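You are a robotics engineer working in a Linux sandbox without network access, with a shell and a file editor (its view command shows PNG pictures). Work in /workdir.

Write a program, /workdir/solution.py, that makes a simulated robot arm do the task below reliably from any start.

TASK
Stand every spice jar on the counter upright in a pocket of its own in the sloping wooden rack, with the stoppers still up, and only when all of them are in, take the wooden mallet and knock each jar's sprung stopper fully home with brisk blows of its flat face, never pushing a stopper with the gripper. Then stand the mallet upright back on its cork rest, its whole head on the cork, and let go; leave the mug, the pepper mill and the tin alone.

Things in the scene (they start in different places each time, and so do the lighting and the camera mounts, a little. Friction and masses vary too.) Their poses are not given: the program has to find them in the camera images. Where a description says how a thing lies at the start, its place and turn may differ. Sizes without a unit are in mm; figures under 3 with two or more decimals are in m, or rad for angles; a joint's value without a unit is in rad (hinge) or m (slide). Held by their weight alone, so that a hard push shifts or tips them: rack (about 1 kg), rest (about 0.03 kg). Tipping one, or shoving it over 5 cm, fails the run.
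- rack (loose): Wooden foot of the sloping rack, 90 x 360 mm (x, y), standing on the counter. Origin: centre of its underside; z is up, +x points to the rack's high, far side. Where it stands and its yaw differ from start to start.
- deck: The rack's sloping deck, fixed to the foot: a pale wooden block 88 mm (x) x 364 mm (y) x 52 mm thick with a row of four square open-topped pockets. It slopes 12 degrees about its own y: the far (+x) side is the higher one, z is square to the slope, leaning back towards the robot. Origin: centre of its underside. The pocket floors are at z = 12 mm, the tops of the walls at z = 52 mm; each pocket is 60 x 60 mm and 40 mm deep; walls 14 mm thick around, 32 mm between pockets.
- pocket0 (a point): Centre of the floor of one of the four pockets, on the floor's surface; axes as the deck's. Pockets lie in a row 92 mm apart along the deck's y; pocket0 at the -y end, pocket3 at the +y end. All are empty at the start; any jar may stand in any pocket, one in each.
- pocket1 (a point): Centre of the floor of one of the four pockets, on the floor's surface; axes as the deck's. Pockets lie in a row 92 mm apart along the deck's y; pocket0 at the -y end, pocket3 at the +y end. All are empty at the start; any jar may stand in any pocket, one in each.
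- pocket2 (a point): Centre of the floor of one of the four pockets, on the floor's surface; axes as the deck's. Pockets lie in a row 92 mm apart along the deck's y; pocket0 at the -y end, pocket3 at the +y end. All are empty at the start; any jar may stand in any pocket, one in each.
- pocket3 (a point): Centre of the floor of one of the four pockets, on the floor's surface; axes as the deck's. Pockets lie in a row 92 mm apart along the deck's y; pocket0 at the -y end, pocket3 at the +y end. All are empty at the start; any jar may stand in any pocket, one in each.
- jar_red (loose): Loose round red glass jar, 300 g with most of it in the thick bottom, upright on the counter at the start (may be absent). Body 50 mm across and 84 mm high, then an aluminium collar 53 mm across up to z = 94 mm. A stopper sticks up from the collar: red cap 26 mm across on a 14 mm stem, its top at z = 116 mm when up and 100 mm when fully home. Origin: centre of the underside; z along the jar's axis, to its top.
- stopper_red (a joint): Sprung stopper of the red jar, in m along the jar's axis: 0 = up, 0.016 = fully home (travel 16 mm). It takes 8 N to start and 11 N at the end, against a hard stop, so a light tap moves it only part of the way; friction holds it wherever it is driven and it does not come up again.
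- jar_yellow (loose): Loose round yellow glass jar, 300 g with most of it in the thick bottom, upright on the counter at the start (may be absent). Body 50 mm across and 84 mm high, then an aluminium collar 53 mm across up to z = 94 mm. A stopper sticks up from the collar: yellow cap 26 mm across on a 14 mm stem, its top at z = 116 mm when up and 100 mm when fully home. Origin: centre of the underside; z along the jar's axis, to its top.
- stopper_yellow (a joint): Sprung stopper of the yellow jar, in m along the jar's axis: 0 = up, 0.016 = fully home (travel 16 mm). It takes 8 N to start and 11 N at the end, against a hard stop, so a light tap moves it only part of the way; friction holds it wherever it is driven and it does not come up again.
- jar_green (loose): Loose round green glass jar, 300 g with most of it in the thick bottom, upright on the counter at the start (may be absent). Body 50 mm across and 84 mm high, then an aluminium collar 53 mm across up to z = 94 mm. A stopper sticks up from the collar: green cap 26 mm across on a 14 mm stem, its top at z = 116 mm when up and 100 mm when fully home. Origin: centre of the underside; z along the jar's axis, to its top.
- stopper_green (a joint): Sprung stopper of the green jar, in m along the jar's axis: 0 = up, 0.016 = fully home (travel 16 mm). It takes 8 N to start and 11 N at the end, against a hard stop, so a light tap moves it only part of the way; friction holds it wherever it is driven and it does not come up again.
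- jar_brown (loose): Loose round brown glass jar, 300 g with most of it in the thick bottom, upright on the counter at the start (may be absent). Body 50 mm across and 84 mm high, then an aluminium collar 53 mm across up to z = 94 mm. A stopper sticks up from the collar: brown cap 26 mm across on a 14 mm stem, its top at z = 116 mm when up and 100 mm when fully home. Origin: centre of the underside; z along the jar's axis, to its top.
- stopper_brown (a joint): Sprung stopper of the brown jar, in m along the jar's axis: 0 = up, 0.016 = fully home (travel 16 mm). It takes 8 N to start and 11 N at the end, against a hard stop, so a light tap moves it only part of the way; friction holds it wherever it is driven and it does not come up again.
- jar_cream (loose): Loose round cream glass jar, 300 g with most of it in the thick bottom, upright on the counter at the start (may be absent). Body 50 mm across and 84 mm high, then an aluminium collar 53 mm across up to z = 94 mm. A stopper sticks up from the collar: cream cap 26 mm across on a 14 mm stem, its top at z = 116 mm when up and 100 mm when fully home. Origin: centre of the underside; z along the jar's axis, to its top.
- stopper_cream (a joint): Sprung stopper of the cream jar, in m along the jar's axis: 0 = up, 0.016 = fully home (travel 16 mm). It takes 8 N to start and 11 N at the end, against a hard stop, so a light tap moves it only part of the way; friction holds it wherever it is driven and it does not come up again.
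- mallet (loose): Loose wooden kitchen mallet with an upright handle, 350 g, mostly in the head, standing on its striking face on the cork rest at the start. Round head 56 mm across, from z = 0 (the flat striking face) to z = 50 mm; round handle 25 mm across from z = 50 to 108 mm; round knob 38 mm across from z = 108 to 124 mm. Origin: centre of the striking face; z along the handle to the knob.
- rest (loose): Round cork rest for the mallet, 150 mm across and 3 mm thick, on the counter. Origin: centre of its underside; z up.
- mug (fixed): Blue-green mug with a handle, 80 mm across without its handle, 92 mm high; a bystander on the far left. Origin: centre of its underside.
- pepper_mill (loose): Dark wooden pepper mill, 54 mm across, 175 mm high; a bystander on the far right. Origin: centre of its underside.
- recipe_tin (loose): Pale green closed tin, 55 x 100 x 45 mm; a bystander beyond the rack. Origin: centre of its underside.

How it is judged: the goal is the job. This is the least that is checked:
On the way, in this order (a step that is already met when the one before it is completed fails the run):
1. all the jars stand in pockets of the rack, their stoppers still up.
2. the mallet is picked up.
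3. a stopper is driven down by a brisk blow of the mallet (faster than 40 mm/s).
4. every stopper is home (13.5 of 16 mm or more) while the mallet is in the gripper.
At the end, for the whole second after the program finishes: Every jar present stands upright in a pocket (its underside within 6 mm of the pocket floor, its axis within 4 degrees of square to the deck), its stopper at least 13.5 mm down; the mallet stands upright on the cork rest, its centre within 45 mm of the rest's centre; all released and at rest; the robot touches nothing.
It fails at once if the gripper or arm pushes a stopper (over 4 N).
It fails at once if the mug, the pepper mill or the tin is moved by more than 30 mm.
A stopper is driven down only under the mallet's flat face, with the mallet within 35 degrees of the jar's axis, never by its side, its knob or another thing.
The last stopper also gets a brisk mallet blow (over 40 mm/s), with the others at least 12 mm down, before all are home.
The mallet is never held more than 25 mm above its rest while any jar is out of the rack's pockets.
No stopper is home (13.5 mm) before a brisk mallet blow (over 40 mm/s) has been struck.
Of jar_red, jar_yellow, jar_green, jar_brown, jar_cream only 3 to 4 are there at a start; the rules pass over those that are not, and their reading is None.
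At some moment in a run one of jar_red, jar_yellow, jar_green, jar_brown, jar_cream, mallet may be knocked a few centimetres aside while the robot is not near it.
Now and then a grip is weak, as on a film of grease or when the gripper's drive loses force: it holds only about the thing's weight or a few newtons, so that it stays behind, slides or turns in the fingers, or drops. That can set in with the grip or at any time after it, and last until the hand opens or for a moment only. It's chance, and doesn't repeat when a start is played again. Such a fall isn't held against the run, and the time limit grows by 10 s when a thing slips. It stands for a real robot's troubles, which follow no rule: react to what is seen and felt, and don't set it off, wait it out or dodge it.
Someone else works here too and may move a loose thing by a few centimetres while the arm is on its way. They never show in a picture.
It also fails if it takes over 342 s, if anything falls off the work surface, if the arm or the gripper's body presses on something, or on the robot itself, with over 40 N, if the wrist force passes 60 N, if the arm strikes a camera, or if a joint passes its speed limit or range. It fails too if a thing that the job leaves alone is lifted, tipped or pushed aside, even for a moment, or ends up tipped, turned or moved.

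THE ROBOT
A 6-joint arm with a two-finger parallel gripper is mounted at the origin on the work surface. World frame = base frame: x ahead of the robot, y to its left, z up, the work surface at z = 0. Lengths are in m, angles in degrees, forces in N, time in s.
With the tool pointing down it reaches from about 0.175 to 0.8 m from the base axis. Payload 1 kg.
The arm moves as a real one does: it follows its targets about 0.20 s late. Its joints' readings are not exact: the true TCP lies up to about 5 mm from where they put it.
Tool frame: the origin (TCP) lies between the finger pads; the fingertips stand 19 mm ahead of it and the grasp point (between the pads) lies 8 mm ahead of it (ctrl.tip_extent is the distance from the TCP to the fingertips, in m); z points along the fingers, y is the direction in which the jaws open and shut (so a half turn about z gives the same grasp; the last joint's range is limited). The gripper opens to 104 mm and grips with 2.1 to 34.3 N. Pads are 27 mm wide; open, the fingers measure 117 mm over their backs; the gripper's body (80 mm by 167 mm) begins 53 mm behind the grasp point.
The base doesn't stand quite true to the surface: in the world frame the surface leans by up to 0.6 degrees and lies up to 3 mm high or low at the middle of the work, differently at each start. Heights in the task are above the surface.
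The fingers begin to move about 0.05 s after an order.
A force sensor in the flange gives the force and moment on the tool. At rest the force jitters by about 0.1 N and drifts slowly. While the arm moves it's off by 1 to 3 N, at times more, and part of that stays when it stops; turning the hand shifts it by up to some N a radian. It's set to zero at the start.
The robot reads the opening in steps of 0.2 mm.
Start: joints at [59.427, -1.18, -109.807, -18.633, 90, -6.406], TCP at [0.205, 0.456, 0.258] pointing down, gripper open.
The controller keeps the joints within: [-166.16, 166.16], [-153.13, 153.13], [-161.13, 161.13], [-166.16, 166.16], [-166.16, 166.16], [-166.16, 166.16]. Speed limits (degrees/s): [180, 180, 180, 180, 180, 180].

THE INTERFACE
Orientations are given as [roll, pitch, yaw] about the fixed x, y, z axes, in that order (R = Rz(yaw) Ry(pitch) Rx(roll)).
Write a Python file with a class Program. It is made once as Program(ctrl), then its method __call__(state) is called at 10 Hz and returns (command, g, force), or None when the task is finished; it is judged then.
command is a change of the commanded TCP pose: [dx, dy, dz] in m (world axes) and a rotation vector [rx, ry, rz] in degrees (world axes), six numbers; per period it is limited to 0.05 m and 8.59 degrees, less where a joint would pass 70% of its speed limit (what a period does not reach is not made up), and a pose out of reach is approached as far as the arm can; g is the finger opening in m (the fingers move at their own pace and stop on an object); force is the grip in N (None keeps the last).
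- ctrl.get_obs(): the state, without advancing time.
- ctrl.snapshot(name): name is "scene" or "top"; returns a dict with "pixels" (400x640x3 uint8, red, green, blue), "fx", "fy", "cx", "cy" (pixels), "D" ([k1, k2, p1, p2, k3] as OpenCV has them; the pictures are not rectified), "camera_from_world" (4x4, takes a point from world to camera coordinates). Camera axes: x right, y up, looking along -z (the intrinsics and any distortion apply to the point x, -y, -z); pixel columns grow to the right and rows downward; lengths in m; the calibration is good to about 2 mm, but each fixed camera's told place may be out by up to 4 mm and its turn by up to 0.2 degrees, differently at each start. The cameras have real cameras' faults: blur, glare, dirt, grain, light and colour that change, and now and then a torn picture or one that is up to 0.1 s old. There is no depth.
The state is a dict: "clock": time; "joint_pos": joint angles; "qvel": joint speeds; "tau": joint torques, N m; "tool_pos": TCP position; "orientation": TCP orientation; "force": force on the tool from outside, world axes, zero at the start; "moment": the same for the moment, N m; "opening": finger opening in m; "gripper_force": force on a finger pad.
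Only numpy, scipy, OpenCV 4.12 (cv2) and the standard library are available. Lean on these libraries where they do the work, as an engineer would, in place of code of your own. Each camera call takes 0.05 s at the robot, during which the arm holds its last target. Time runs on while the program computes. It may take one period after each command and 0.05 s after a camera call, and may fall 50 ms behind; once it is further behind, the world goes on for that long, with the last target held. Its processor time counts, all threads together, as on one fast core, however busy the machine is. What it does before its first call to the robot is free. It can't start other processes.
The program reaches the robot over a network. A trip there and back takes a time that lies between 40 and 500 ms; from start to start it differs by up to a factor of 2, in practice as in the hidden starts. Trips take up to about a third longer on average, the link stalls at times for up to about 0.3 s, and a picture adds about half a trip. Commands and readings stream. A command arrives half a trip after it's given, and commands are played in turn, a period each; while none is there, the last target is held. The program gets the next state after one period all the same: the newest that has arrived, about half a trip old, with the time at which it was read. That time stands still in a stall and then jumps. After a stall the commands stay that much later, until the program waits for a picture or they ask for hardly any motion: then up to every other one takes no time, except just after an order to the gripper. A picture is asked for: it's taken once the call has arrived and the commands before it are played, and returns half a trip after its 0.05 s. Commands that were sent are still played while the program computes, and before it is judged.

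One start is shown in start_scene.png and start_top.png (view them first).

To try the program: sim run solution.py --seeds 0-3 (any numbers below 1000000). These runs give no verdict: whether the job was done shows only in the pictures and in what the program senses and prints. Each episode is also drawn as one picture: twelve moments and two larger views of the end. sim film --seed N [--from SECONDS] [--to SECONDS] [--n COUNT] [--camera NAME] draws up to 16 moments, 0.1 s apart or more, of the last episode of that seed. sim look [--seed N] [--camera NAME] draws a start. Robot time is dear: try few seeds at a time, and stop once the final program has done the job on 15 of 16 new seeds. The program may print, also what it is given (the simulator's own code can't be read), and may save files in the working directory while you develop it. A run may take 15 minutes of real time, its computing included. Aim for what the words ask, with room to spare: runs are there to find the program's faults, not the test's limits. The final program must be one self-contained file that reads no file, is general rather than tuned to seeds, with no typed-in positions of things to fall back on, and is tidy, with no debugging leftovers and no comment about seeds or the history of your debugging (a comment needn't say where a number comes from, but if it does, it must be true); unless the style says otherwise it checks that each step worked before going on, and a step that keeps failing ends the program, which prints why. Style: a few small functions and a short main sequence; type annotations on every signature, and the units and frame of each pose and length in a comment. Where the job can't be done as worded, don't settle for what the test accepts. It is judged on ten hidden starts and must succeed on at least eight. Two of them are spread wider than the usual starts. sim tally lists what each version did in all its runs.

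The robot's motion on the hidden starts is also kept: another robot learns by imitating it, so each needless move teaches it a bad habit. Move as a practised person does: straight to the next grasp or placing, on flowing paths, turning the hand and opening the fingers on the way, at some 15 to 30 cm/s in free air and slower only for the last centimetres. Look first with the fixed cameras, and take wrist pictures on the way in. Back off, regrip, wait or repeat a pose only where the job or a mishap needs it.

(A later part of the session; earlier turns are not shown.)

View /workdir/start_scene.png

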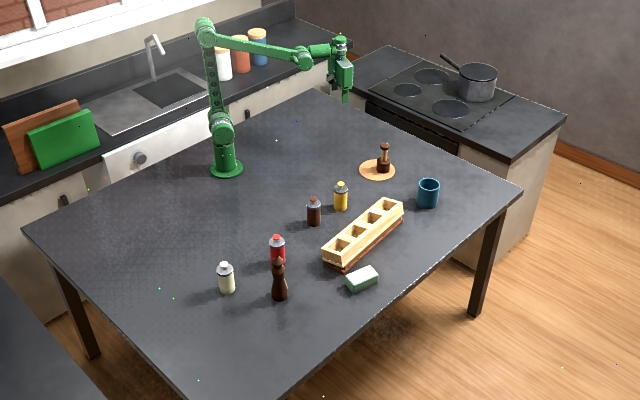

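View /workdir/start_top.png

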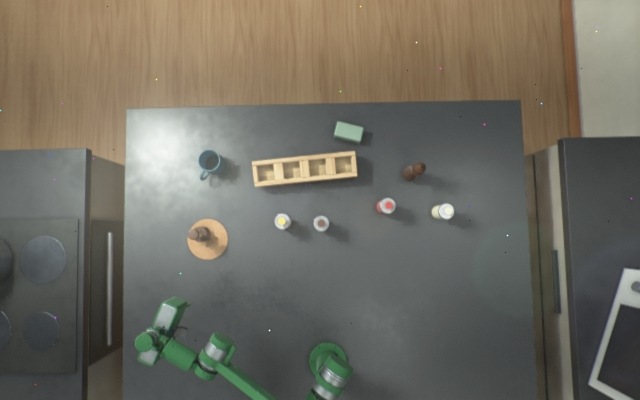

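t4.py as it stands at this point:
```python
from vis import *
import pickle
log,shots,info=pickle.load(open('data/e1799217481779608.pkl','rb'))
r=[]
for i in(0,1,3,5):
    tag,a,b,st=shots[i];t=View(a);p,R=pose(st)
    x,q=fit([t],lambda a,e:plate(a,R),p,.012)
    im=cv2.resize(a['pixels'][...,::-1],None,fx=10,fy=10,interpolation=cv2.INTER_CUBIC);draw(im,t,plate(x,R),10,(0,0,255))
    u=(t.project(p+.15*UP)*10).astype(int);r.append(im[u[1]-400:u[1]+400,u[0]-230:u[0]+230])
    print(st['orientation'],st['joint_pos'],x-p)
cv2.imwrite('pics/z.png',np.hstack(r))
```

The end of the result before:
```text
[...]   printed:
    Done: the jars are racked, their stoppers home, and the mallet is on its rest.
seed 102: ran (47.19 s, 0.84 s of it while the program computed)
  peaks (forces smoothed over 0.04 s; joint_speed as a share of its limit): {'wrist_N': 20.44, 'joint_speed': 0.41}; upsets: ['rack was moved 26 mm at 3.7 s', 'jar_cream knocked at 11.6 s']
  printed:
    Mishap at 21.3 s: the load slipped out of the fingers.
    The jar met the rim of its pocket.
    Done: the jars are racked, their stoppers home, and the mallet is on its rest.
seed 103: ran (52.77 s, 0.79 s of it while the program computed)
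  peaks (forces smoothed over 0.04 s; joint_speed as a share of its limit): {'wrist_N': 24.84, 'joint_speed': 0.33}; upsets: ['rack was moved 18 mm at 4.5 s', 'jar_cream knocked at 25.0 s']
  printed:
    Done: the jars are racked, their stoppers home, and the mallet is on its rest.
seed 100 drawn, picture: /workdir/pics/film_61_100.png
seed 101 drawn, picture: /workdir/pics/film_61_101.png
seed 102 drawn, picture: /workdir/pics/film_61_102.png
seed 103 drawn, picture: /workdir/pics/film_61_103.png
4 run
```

```bash
cd /workdir && cat > ends.py <<'P'
import sys,glob,cv2,numpy as np,os
rows=[]
for s in sys.argv[1:]:
    f=max(glob.glob(f'pics/film_*_{s}.png'),key=os.path.getmtime);im=cv2.imread(f)
    a=cv2.resize(im[770:1000,110:480],None,fx=2,fy=2,interpolation=cv2.INTER_CUBIC)
    b=cv2.resize(im[790:1020,810:1120],None,fx=2,fy=2,interpolation=cv2.INTER_CUBIC)
    r=np.hstack([a,b]);cv2.putText(r,s,(5,25),0,.9,(0,255,255),2);rows.append(r)
cv2.imwrite('pics/z.png',np.vstack(rows))
P
python3 ends.py 100 101 102 103; sim film --seed 102 --from 17 --to 29 --n 16
```

View /workdir/pics/z.png

```text
picture: /workdir/pics/part_2_102.png
```

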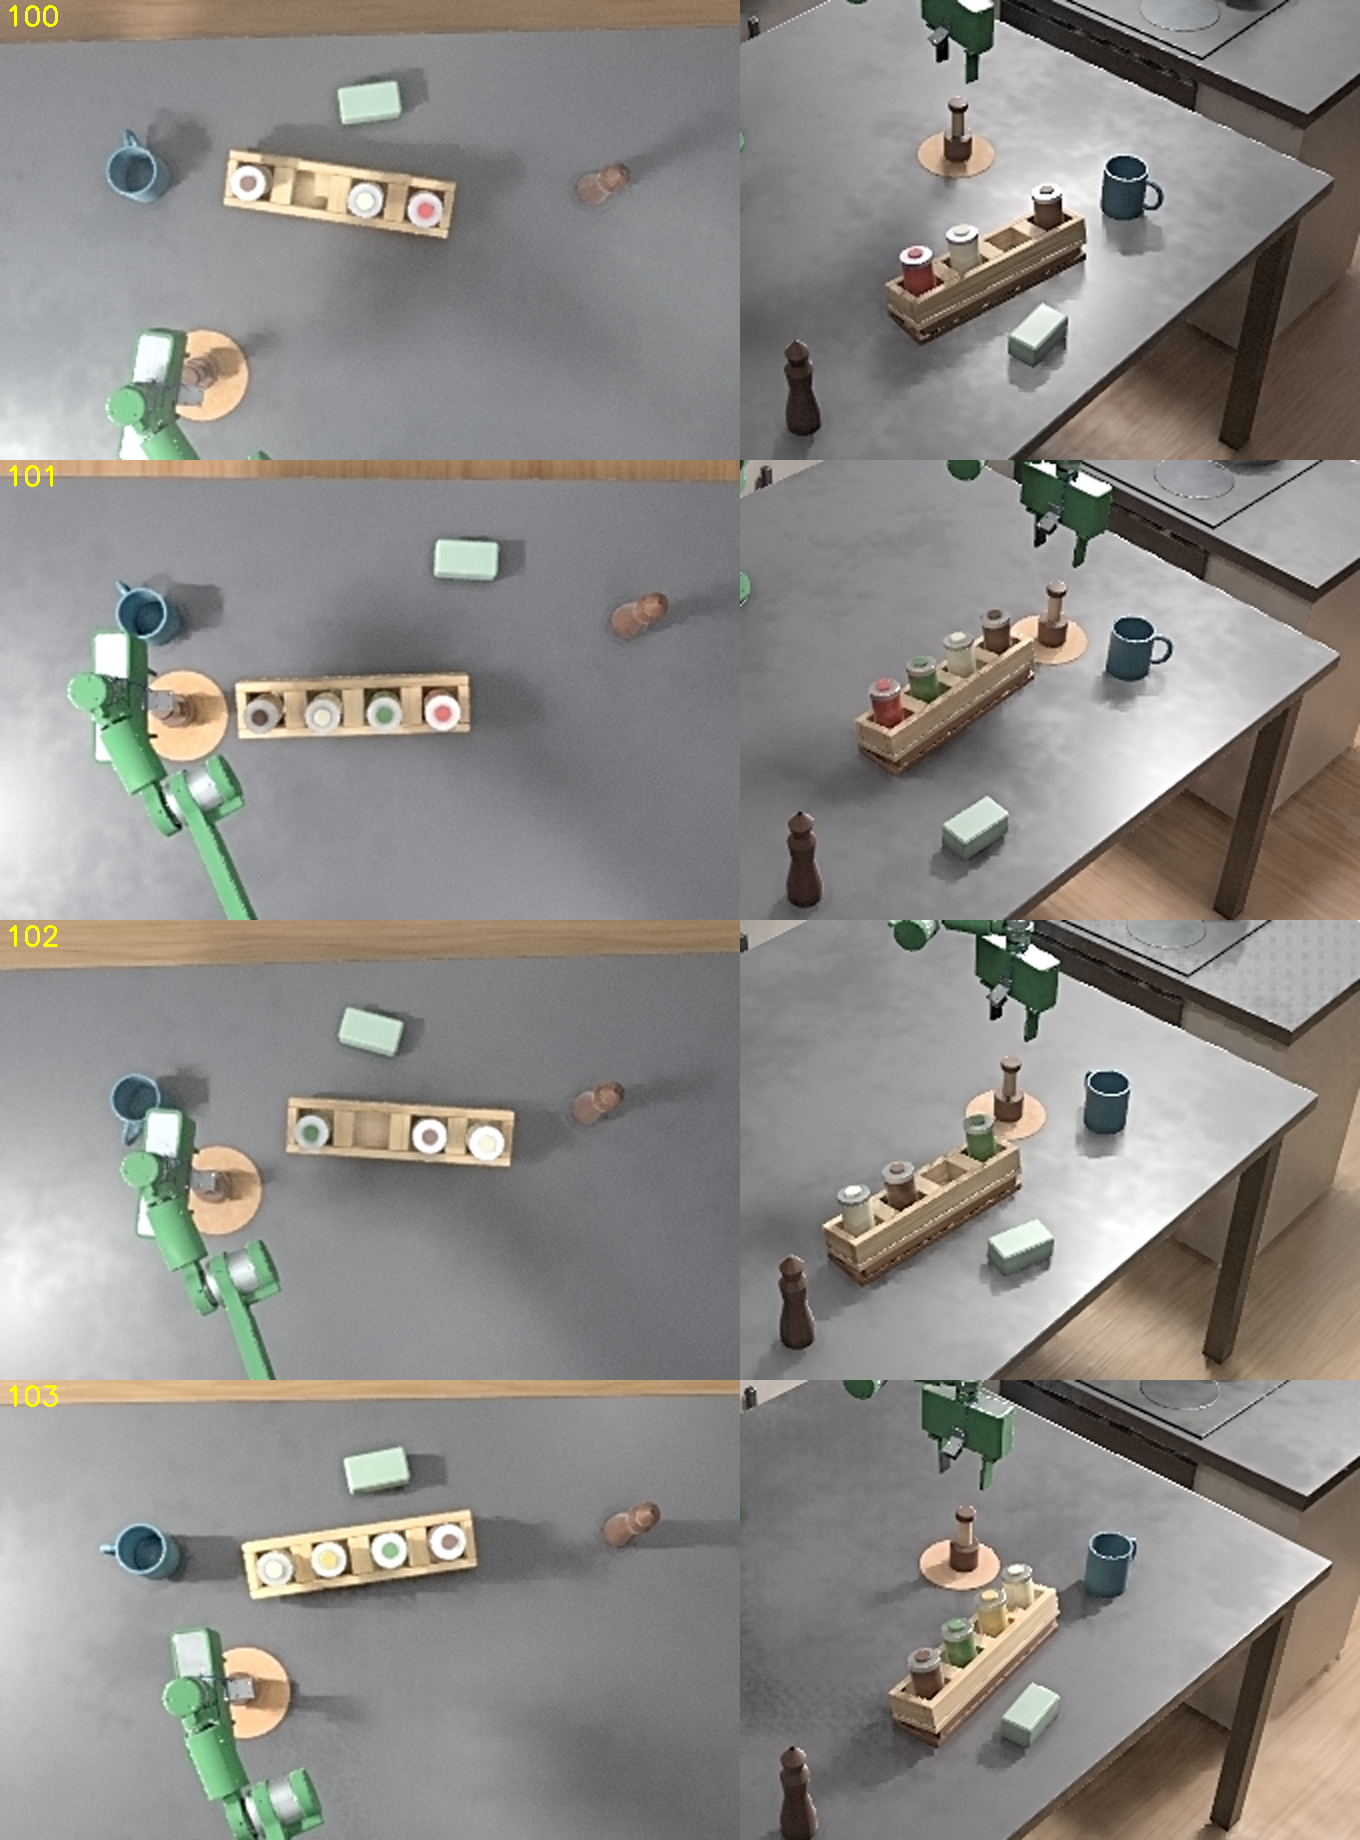

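View /workdir/pics/part_2_102.png

```bash
cd /workdir && sim run solution.py --seeds 104-109 | sed 's/peaks (forces.*limit): //'; python3 ends.py 104 105 106 107 108 109
```

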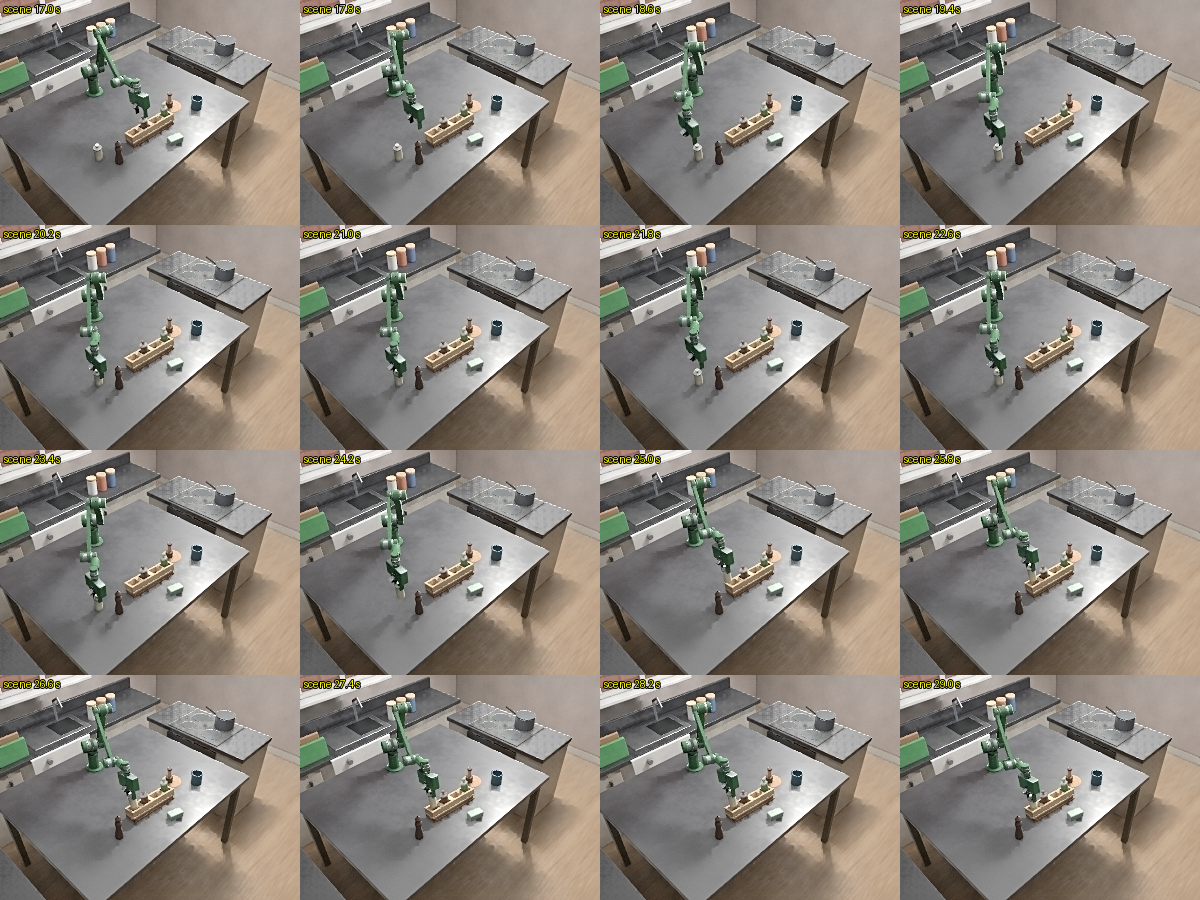

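```text
seed 104: ran (39.11 s, 0.84 s of it while the program computed)
  {'wrist_N': 21.37, 'joint_speed': 0.27}; upsets: ['jar_red knocked at 31.1 s']
  printed:
    Done: the jars are racked, their stoppers home, and the mallet is on its rest.
seed 105: ran (51.89 s, 0.79 s of it while the program computed)
  {'wrist_N': 24.12, 'joint_speed': 0.41}; upsets: ['jar_red was moved 29 mm at 18.4 s', 'jar_green knocked at 31.2 s']
  printed:
    Done: the jars are racked, their stoppers home, and the mallet is on its rest.
seed 106: ran (56.31 s, 0.8 s of it while the program computed)
  {'wrist_N': 24.43, 'joint_speed': 0.48}; upsets: ['jar_green knocked at 48.2 s']
  printed:
    Mishap at 5.8 s: the grip has gone weak.
    Mishap at 38.1 s: the grip has gone weak.
    Done: the jars are racked, their stoppers home, and the mallet is on its rest.
seed 107: ran (41.07 s, 0.82 s of it while the program computed)
  {'wrist_N': 19.31, 'joint_speed': 0.37}
  printed:
    Done: the jars are racked, their stoppers home, and the mallet is on its rest.
seed 108: ran (52.96 s, 0.76 s of it while the program computed)
  {'wrist_N': 19.5, 'joint_speed': 0.29}; upsets: ['jar_red was moved 27 mm at 2.7 s']
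  printed:
    Mishap at 19.9 s: the grip has gone weak.
    Done: the jars are racked, their stoppers home, and the mallet is on its rest.
seed 109: ran (52.9 s, 0.81 s of it while the program computed)
  {'wrist_N': 19.29, 'joint_speed': 0.42}
  printed:
    Mishap at 5.0 s: the grip has gone weak.
    Done: the jars are racked, their stoppers home, and the mallet is on its rest.
seed 104 drawn, picture: /workdir/pics/film_67_104.png
seed 105 drawn, picture: /workdir/pics/film_67_105.png
seed 106 drawn, picture: /workdir/pics/film_67_106.png
seed 107 drawn, picture: /workdir/pics/film_67_107.png
seed 108 drawn, picture: /workdir/pics/film_67_108.png
seed 109 drawn, picture: /workdir/pics/film_67_109.png
6 run
```

View /workdir/pics/z.png

```bash
cd /workdir && sim tally | tail -5; ls -l solution.py pics/z.png; ls pics | grep -E '_1[01][0-9]\.png'
```

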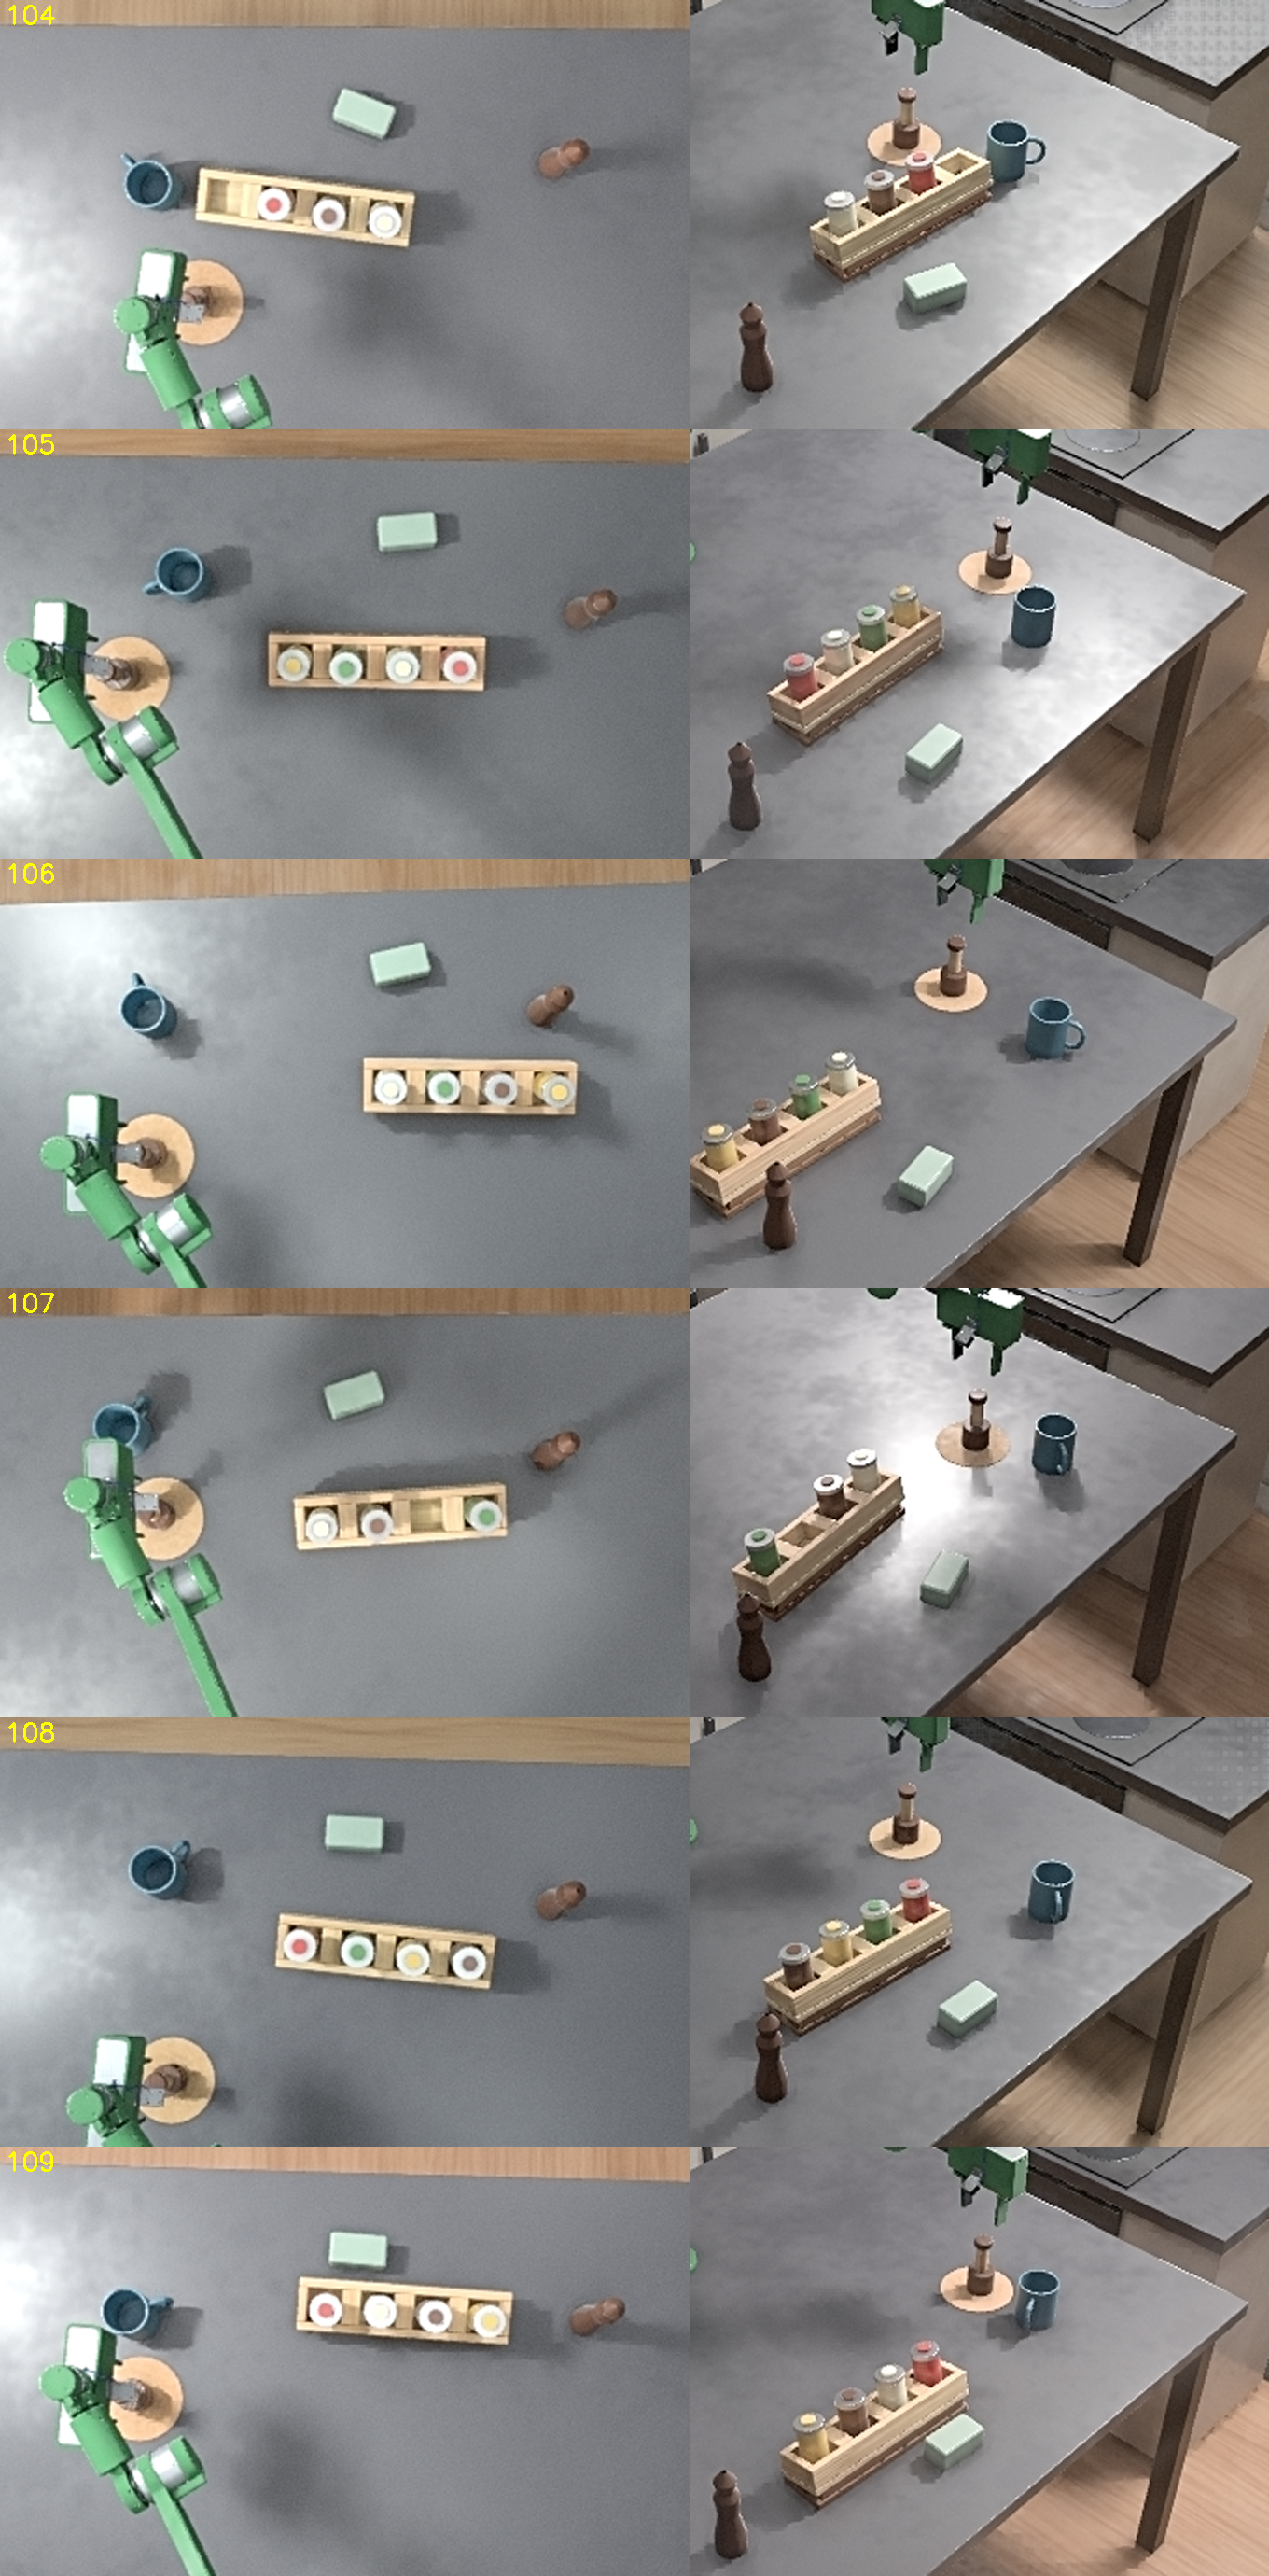

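```text
version 7, run.py: 4 runs, on seeds 0-3; peak wrist force 11 N, highest fall 0 mm, largest shift of a thing to be left alone 0 mm
version 8, run.py: 4 runs, on seeds 20-23; peak wrist force 20 N, highest fall 102 mm, largest shift of a thing to be left alone 175 mm
version 9, run.py: 2 runs, on seeds 22-23; peak wrist force 12 N, highest fall 61 mm, largest shift of a thing to be left alone 0 mm
version 10, run.py: 2 runs, on seeds 20,23; peak wrist force 21 N, highest fall 62 mm, largest shift of a thing to be left alone 0 mm
version 11, solution.py as it stands: 10 runs, on seeds 100-109; peak wrist force 25 N, highest fall 0 mm, largest shift of a thing to be left alone 0 mm
-rw-r--r-- 1 agent agent 4524382 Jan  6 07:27 pics/z.png
-rw-r--r-- 1 agent agent   51769 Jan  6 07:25 solution.py
film_61_100.png
film_61_101.png
film_61_102.png
film_61_103.png
film_67_104.png
film_67_105.png
film_67_106.png
film_67_107.png
film_67_108.png
film_67_109.png
part_2_102.png
```

```bash
cd /workdir && sim run solution.py --seeds 110-115 | sed 's/peaks (forces.*limit): //'; python3 ends.py 110 111 112 113 114 115; python3 - <<'P'
import glob,cv2,numpy as np
ims=[]
for s in range(100,116):
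    im=cv2.imread(glob.glob(f'pics/film_*_{s}.png')[0])[760:1120,70:550].copy()
    cv2.putText(im,str(s),(5,25),0,.8,(0,255,255),2);ims.append(im)
cv2.imwrite('pics/all.png',np.vstack([np.hstack(ims[i:i+4]) for i in range(0,16,4)]))
P
sim tally | tail -1
```

View /workdir/pics/z.png

View /workdir/pics/all.png

```text
seed 110: ran (54.69 s, 0.84 s of it while the program computed)
  {'wrist_N': 22.71, 'joint_speed': 0.34}; upsets: ['jar_brown knocked at 52.2 s']
  printed:
    Done: the jars are racked, their stoppers home, and the mallet is on its rest.
seed 111: ran (51.56 s, 0.8 s of it while the program computed)
  {'wrist_N': 21.11, 'joint_speed': 0.29}; upsets: ['jar_red knocked at 16.6 s']
  printed:
    Done: the jars are racked, their stoppers home, and the mallet is on its rest.
seed 112: ran (56.2 s, 0.82 s of it while the program computed)
  {'wrist_N': 22.67, 'joint_speed': 0.25}
  printed:
    Done: the jars are racked, their stoppers home, and the mallet is on its rest.
seed 113: ran (44.43 s, 0.88 s of it while the program computed)
  {'wrist_N': 19.81, 'joint_speed': 0.36}
  printed:
    Done: the jars are racked, their stoppers home, and the mallet is on its rest.
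seed 114: ran (52.58 s, 0.8 s of it while the program computed)
  {'wrist_N': 20.67, 'joint_speed': 0.35}; upsets: ['jar_yellow knocked at 9.5 s']
  printed:
    Done: the jars are racked, their stoppers home, and the mallet is on its rest.
seed 115: ran (42.32 s, 0.82 s of it while the program computed)
  {'wrist_N': 19.92, 'joint_speed': 0.36}; upsets: ['jar_red knocked at 36.5 s']
  printed:
    Done: the jars are racked, their stoppers home, and the mallet is on its rest.
seed 110 drawn, picture: /workdir/pics/film_73_110.png
seed 111 drawn, picture: /workdir/pics/film_73_111.png
seed 112 drawn, picture: /workdir/pics/film_73_112.png
seed 113 drawn, picture: /workdir/pics/film_73_113.png
seed 114 drawn, picture: /workdir/pics/film_73_114.png
seed 115 drawn, picture: /workdir/pics/film_73_115.png
6 run
version 11, solution.py as it stands: 16 runs, on seeds 100-115; peak wrist force 25 N, highest fall 0 mm, largest shift of a thing to be left alone 0 mm
```

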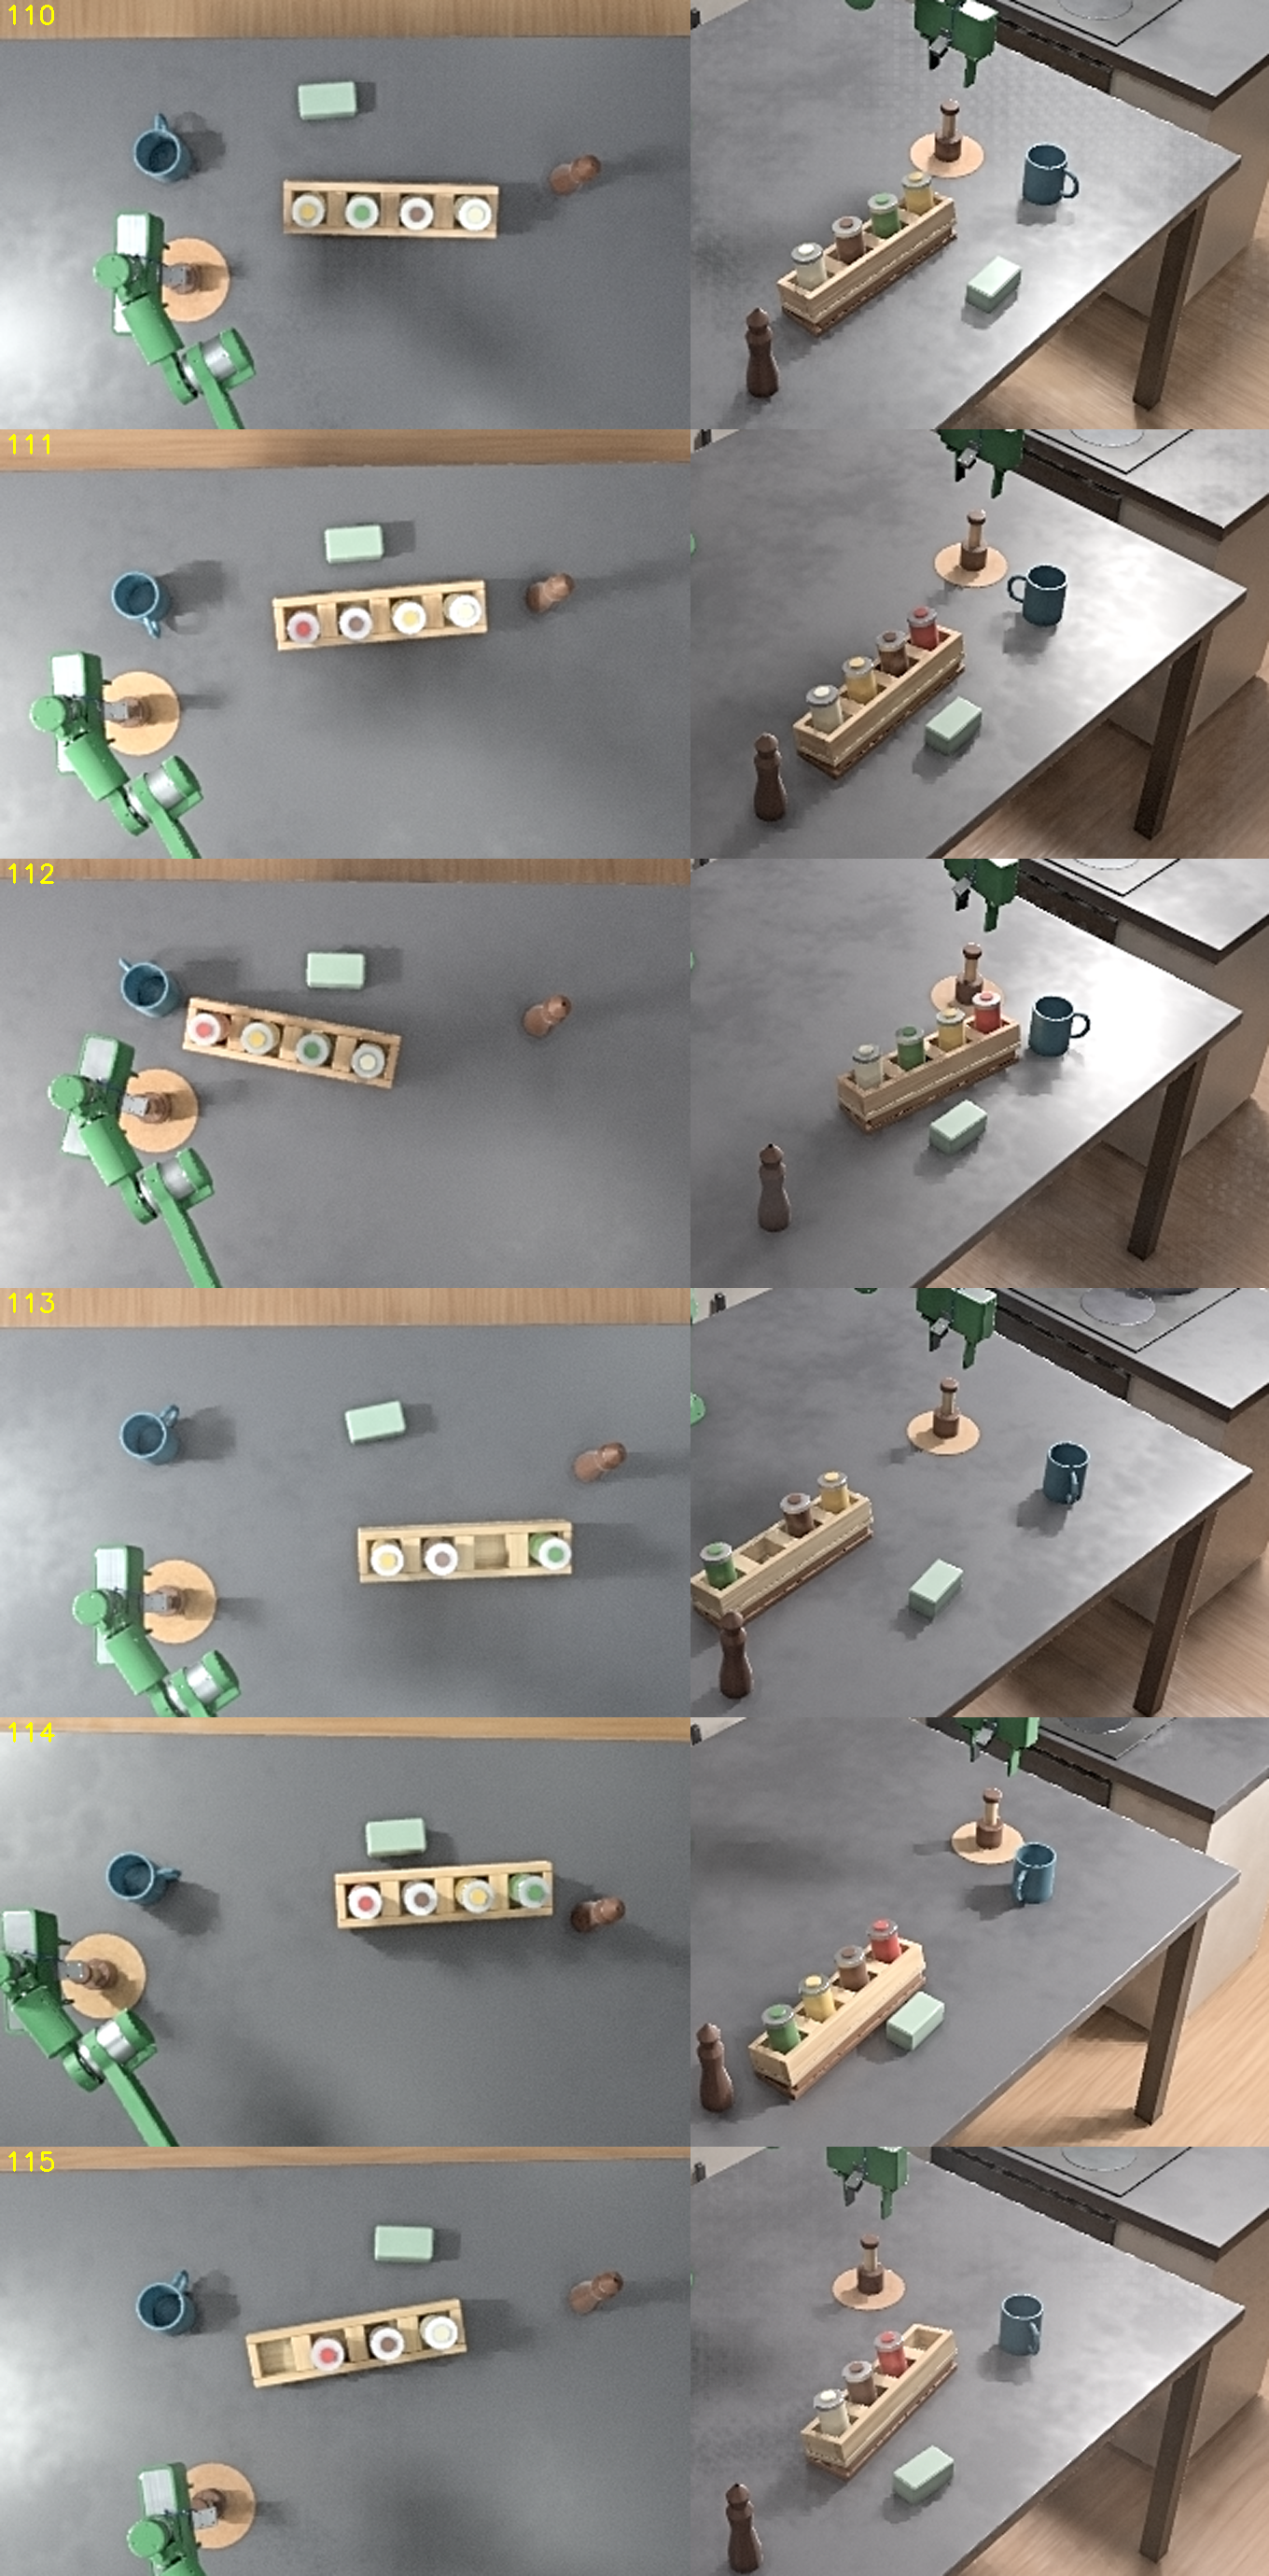

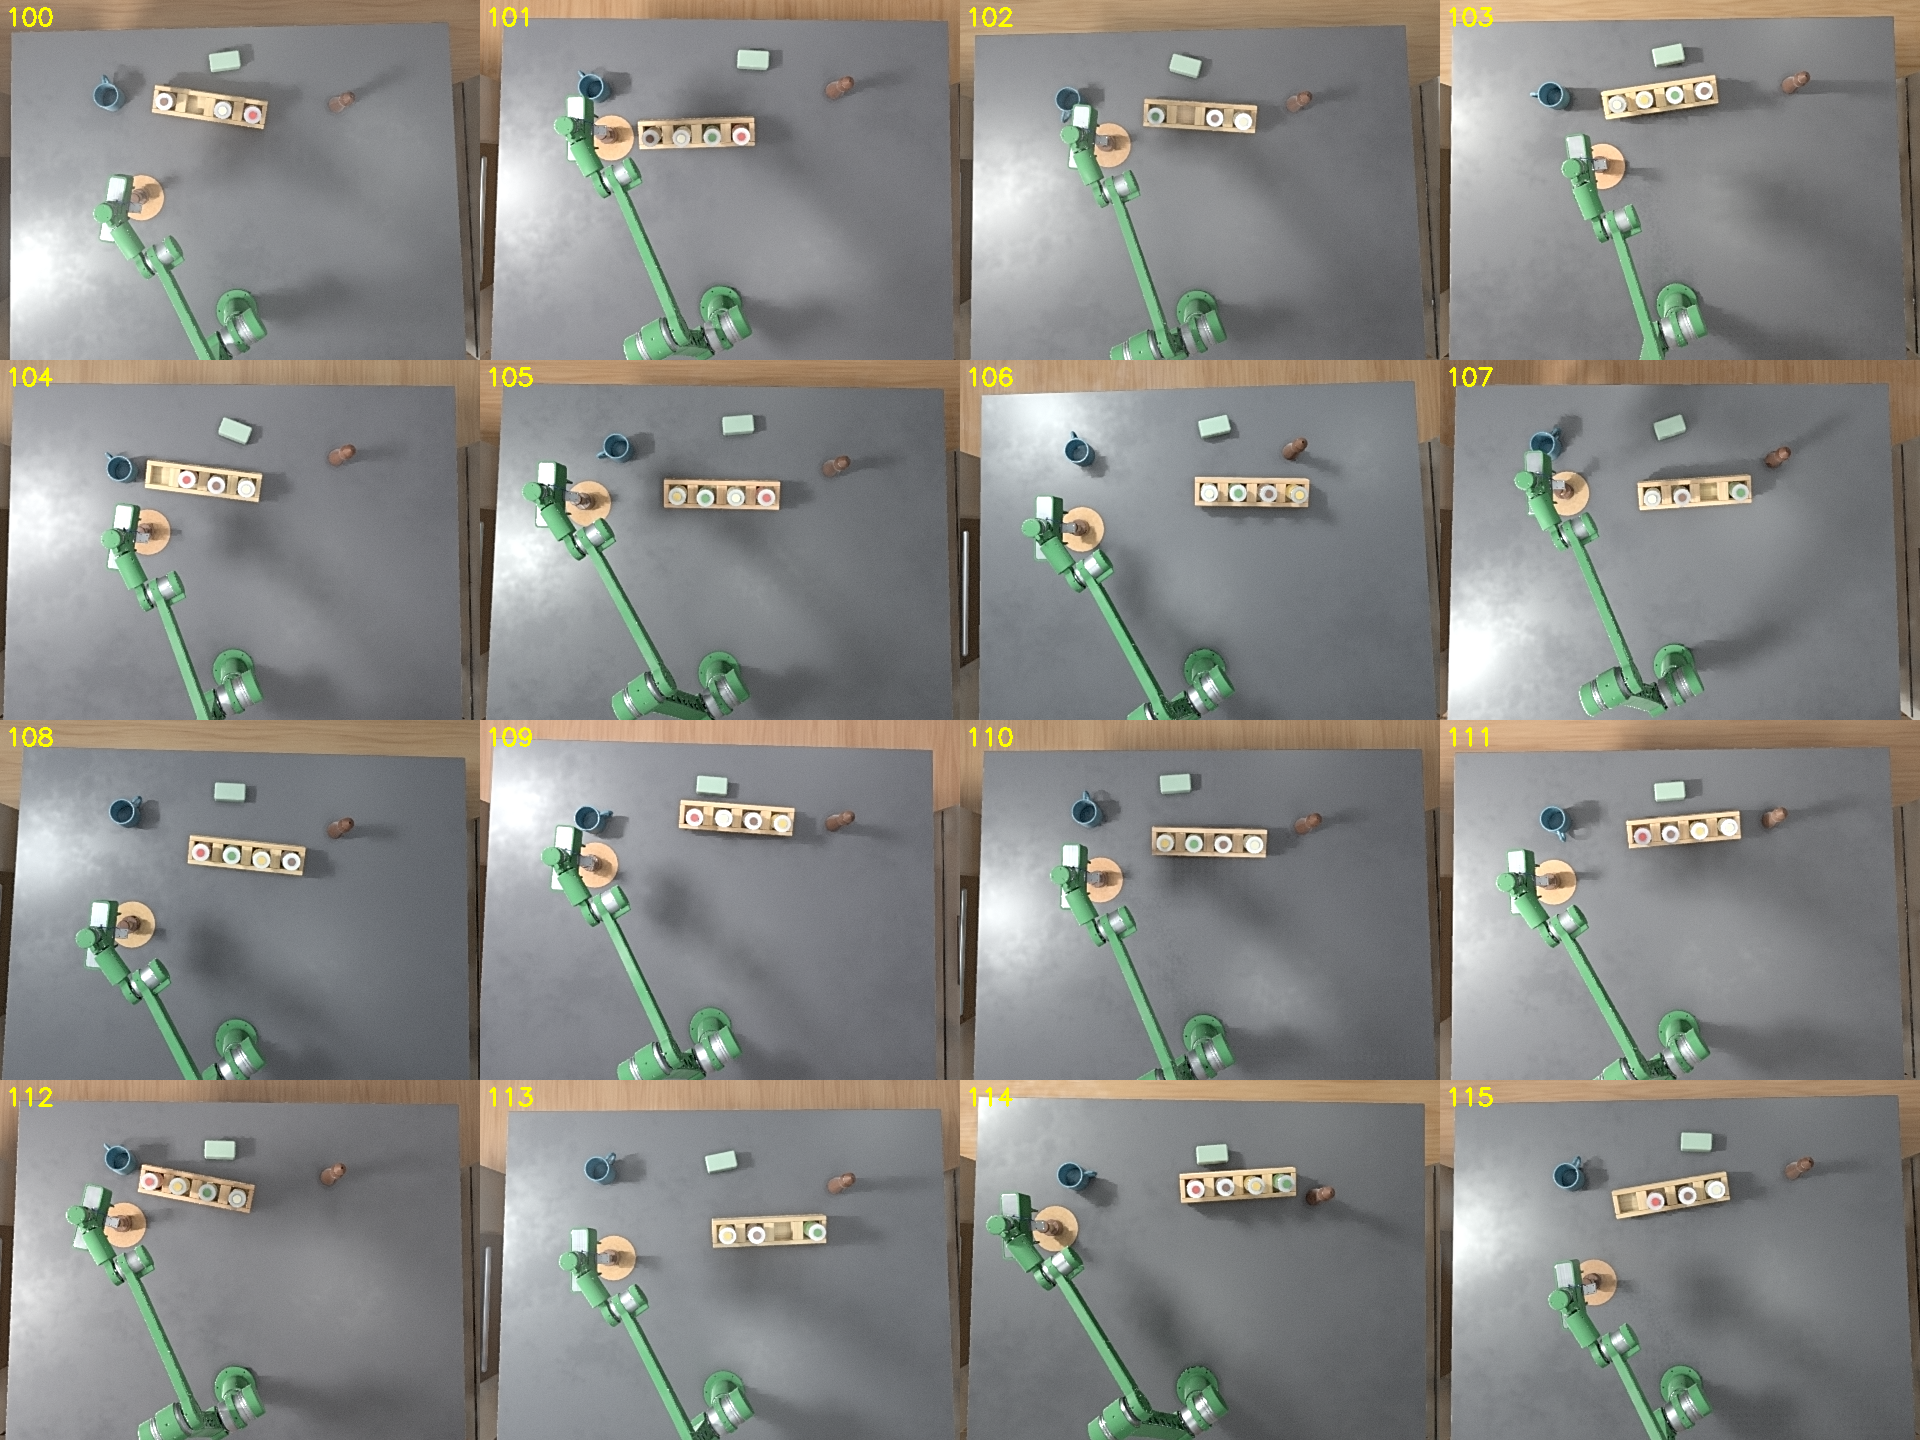

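```bash
cd /workdir && python3 - <<'P'
import ast,re
src=open('solution.py').read();t=ast.parse(src)
fs=[n for n in ast.walk(t) if isinstance(n,ast.FunctionDef)]
print('unannotated',[f.name for f in fs if f.returns is None or any(a.annotation is None and a.arg!='self' for a in f.args.args)])
names={f.name for f in fs}|{x.id for n in t.body if isinstance(n,ast.Assign) for x in ast.walk(n.targets[0]) if isinstance(x,ast.Name)}
print('unused',[n for n in names if len(re.findall(r'\b'+n+r'\b',src))<2])
print('leftovers',re.findall(r'(?i)seed|debug|pickle|\bopen\(|note\(|todo',src))
P
sim tally | tail -1
```

```text
unannotated []
unused ['__call__']
leftovers []
version 11, solution.py as it stands: 16 runs, on seeds 100-115; peak wrist force 25 N, highest fall 0 mm, largest shift of a thing to be left alone 0 mm
```

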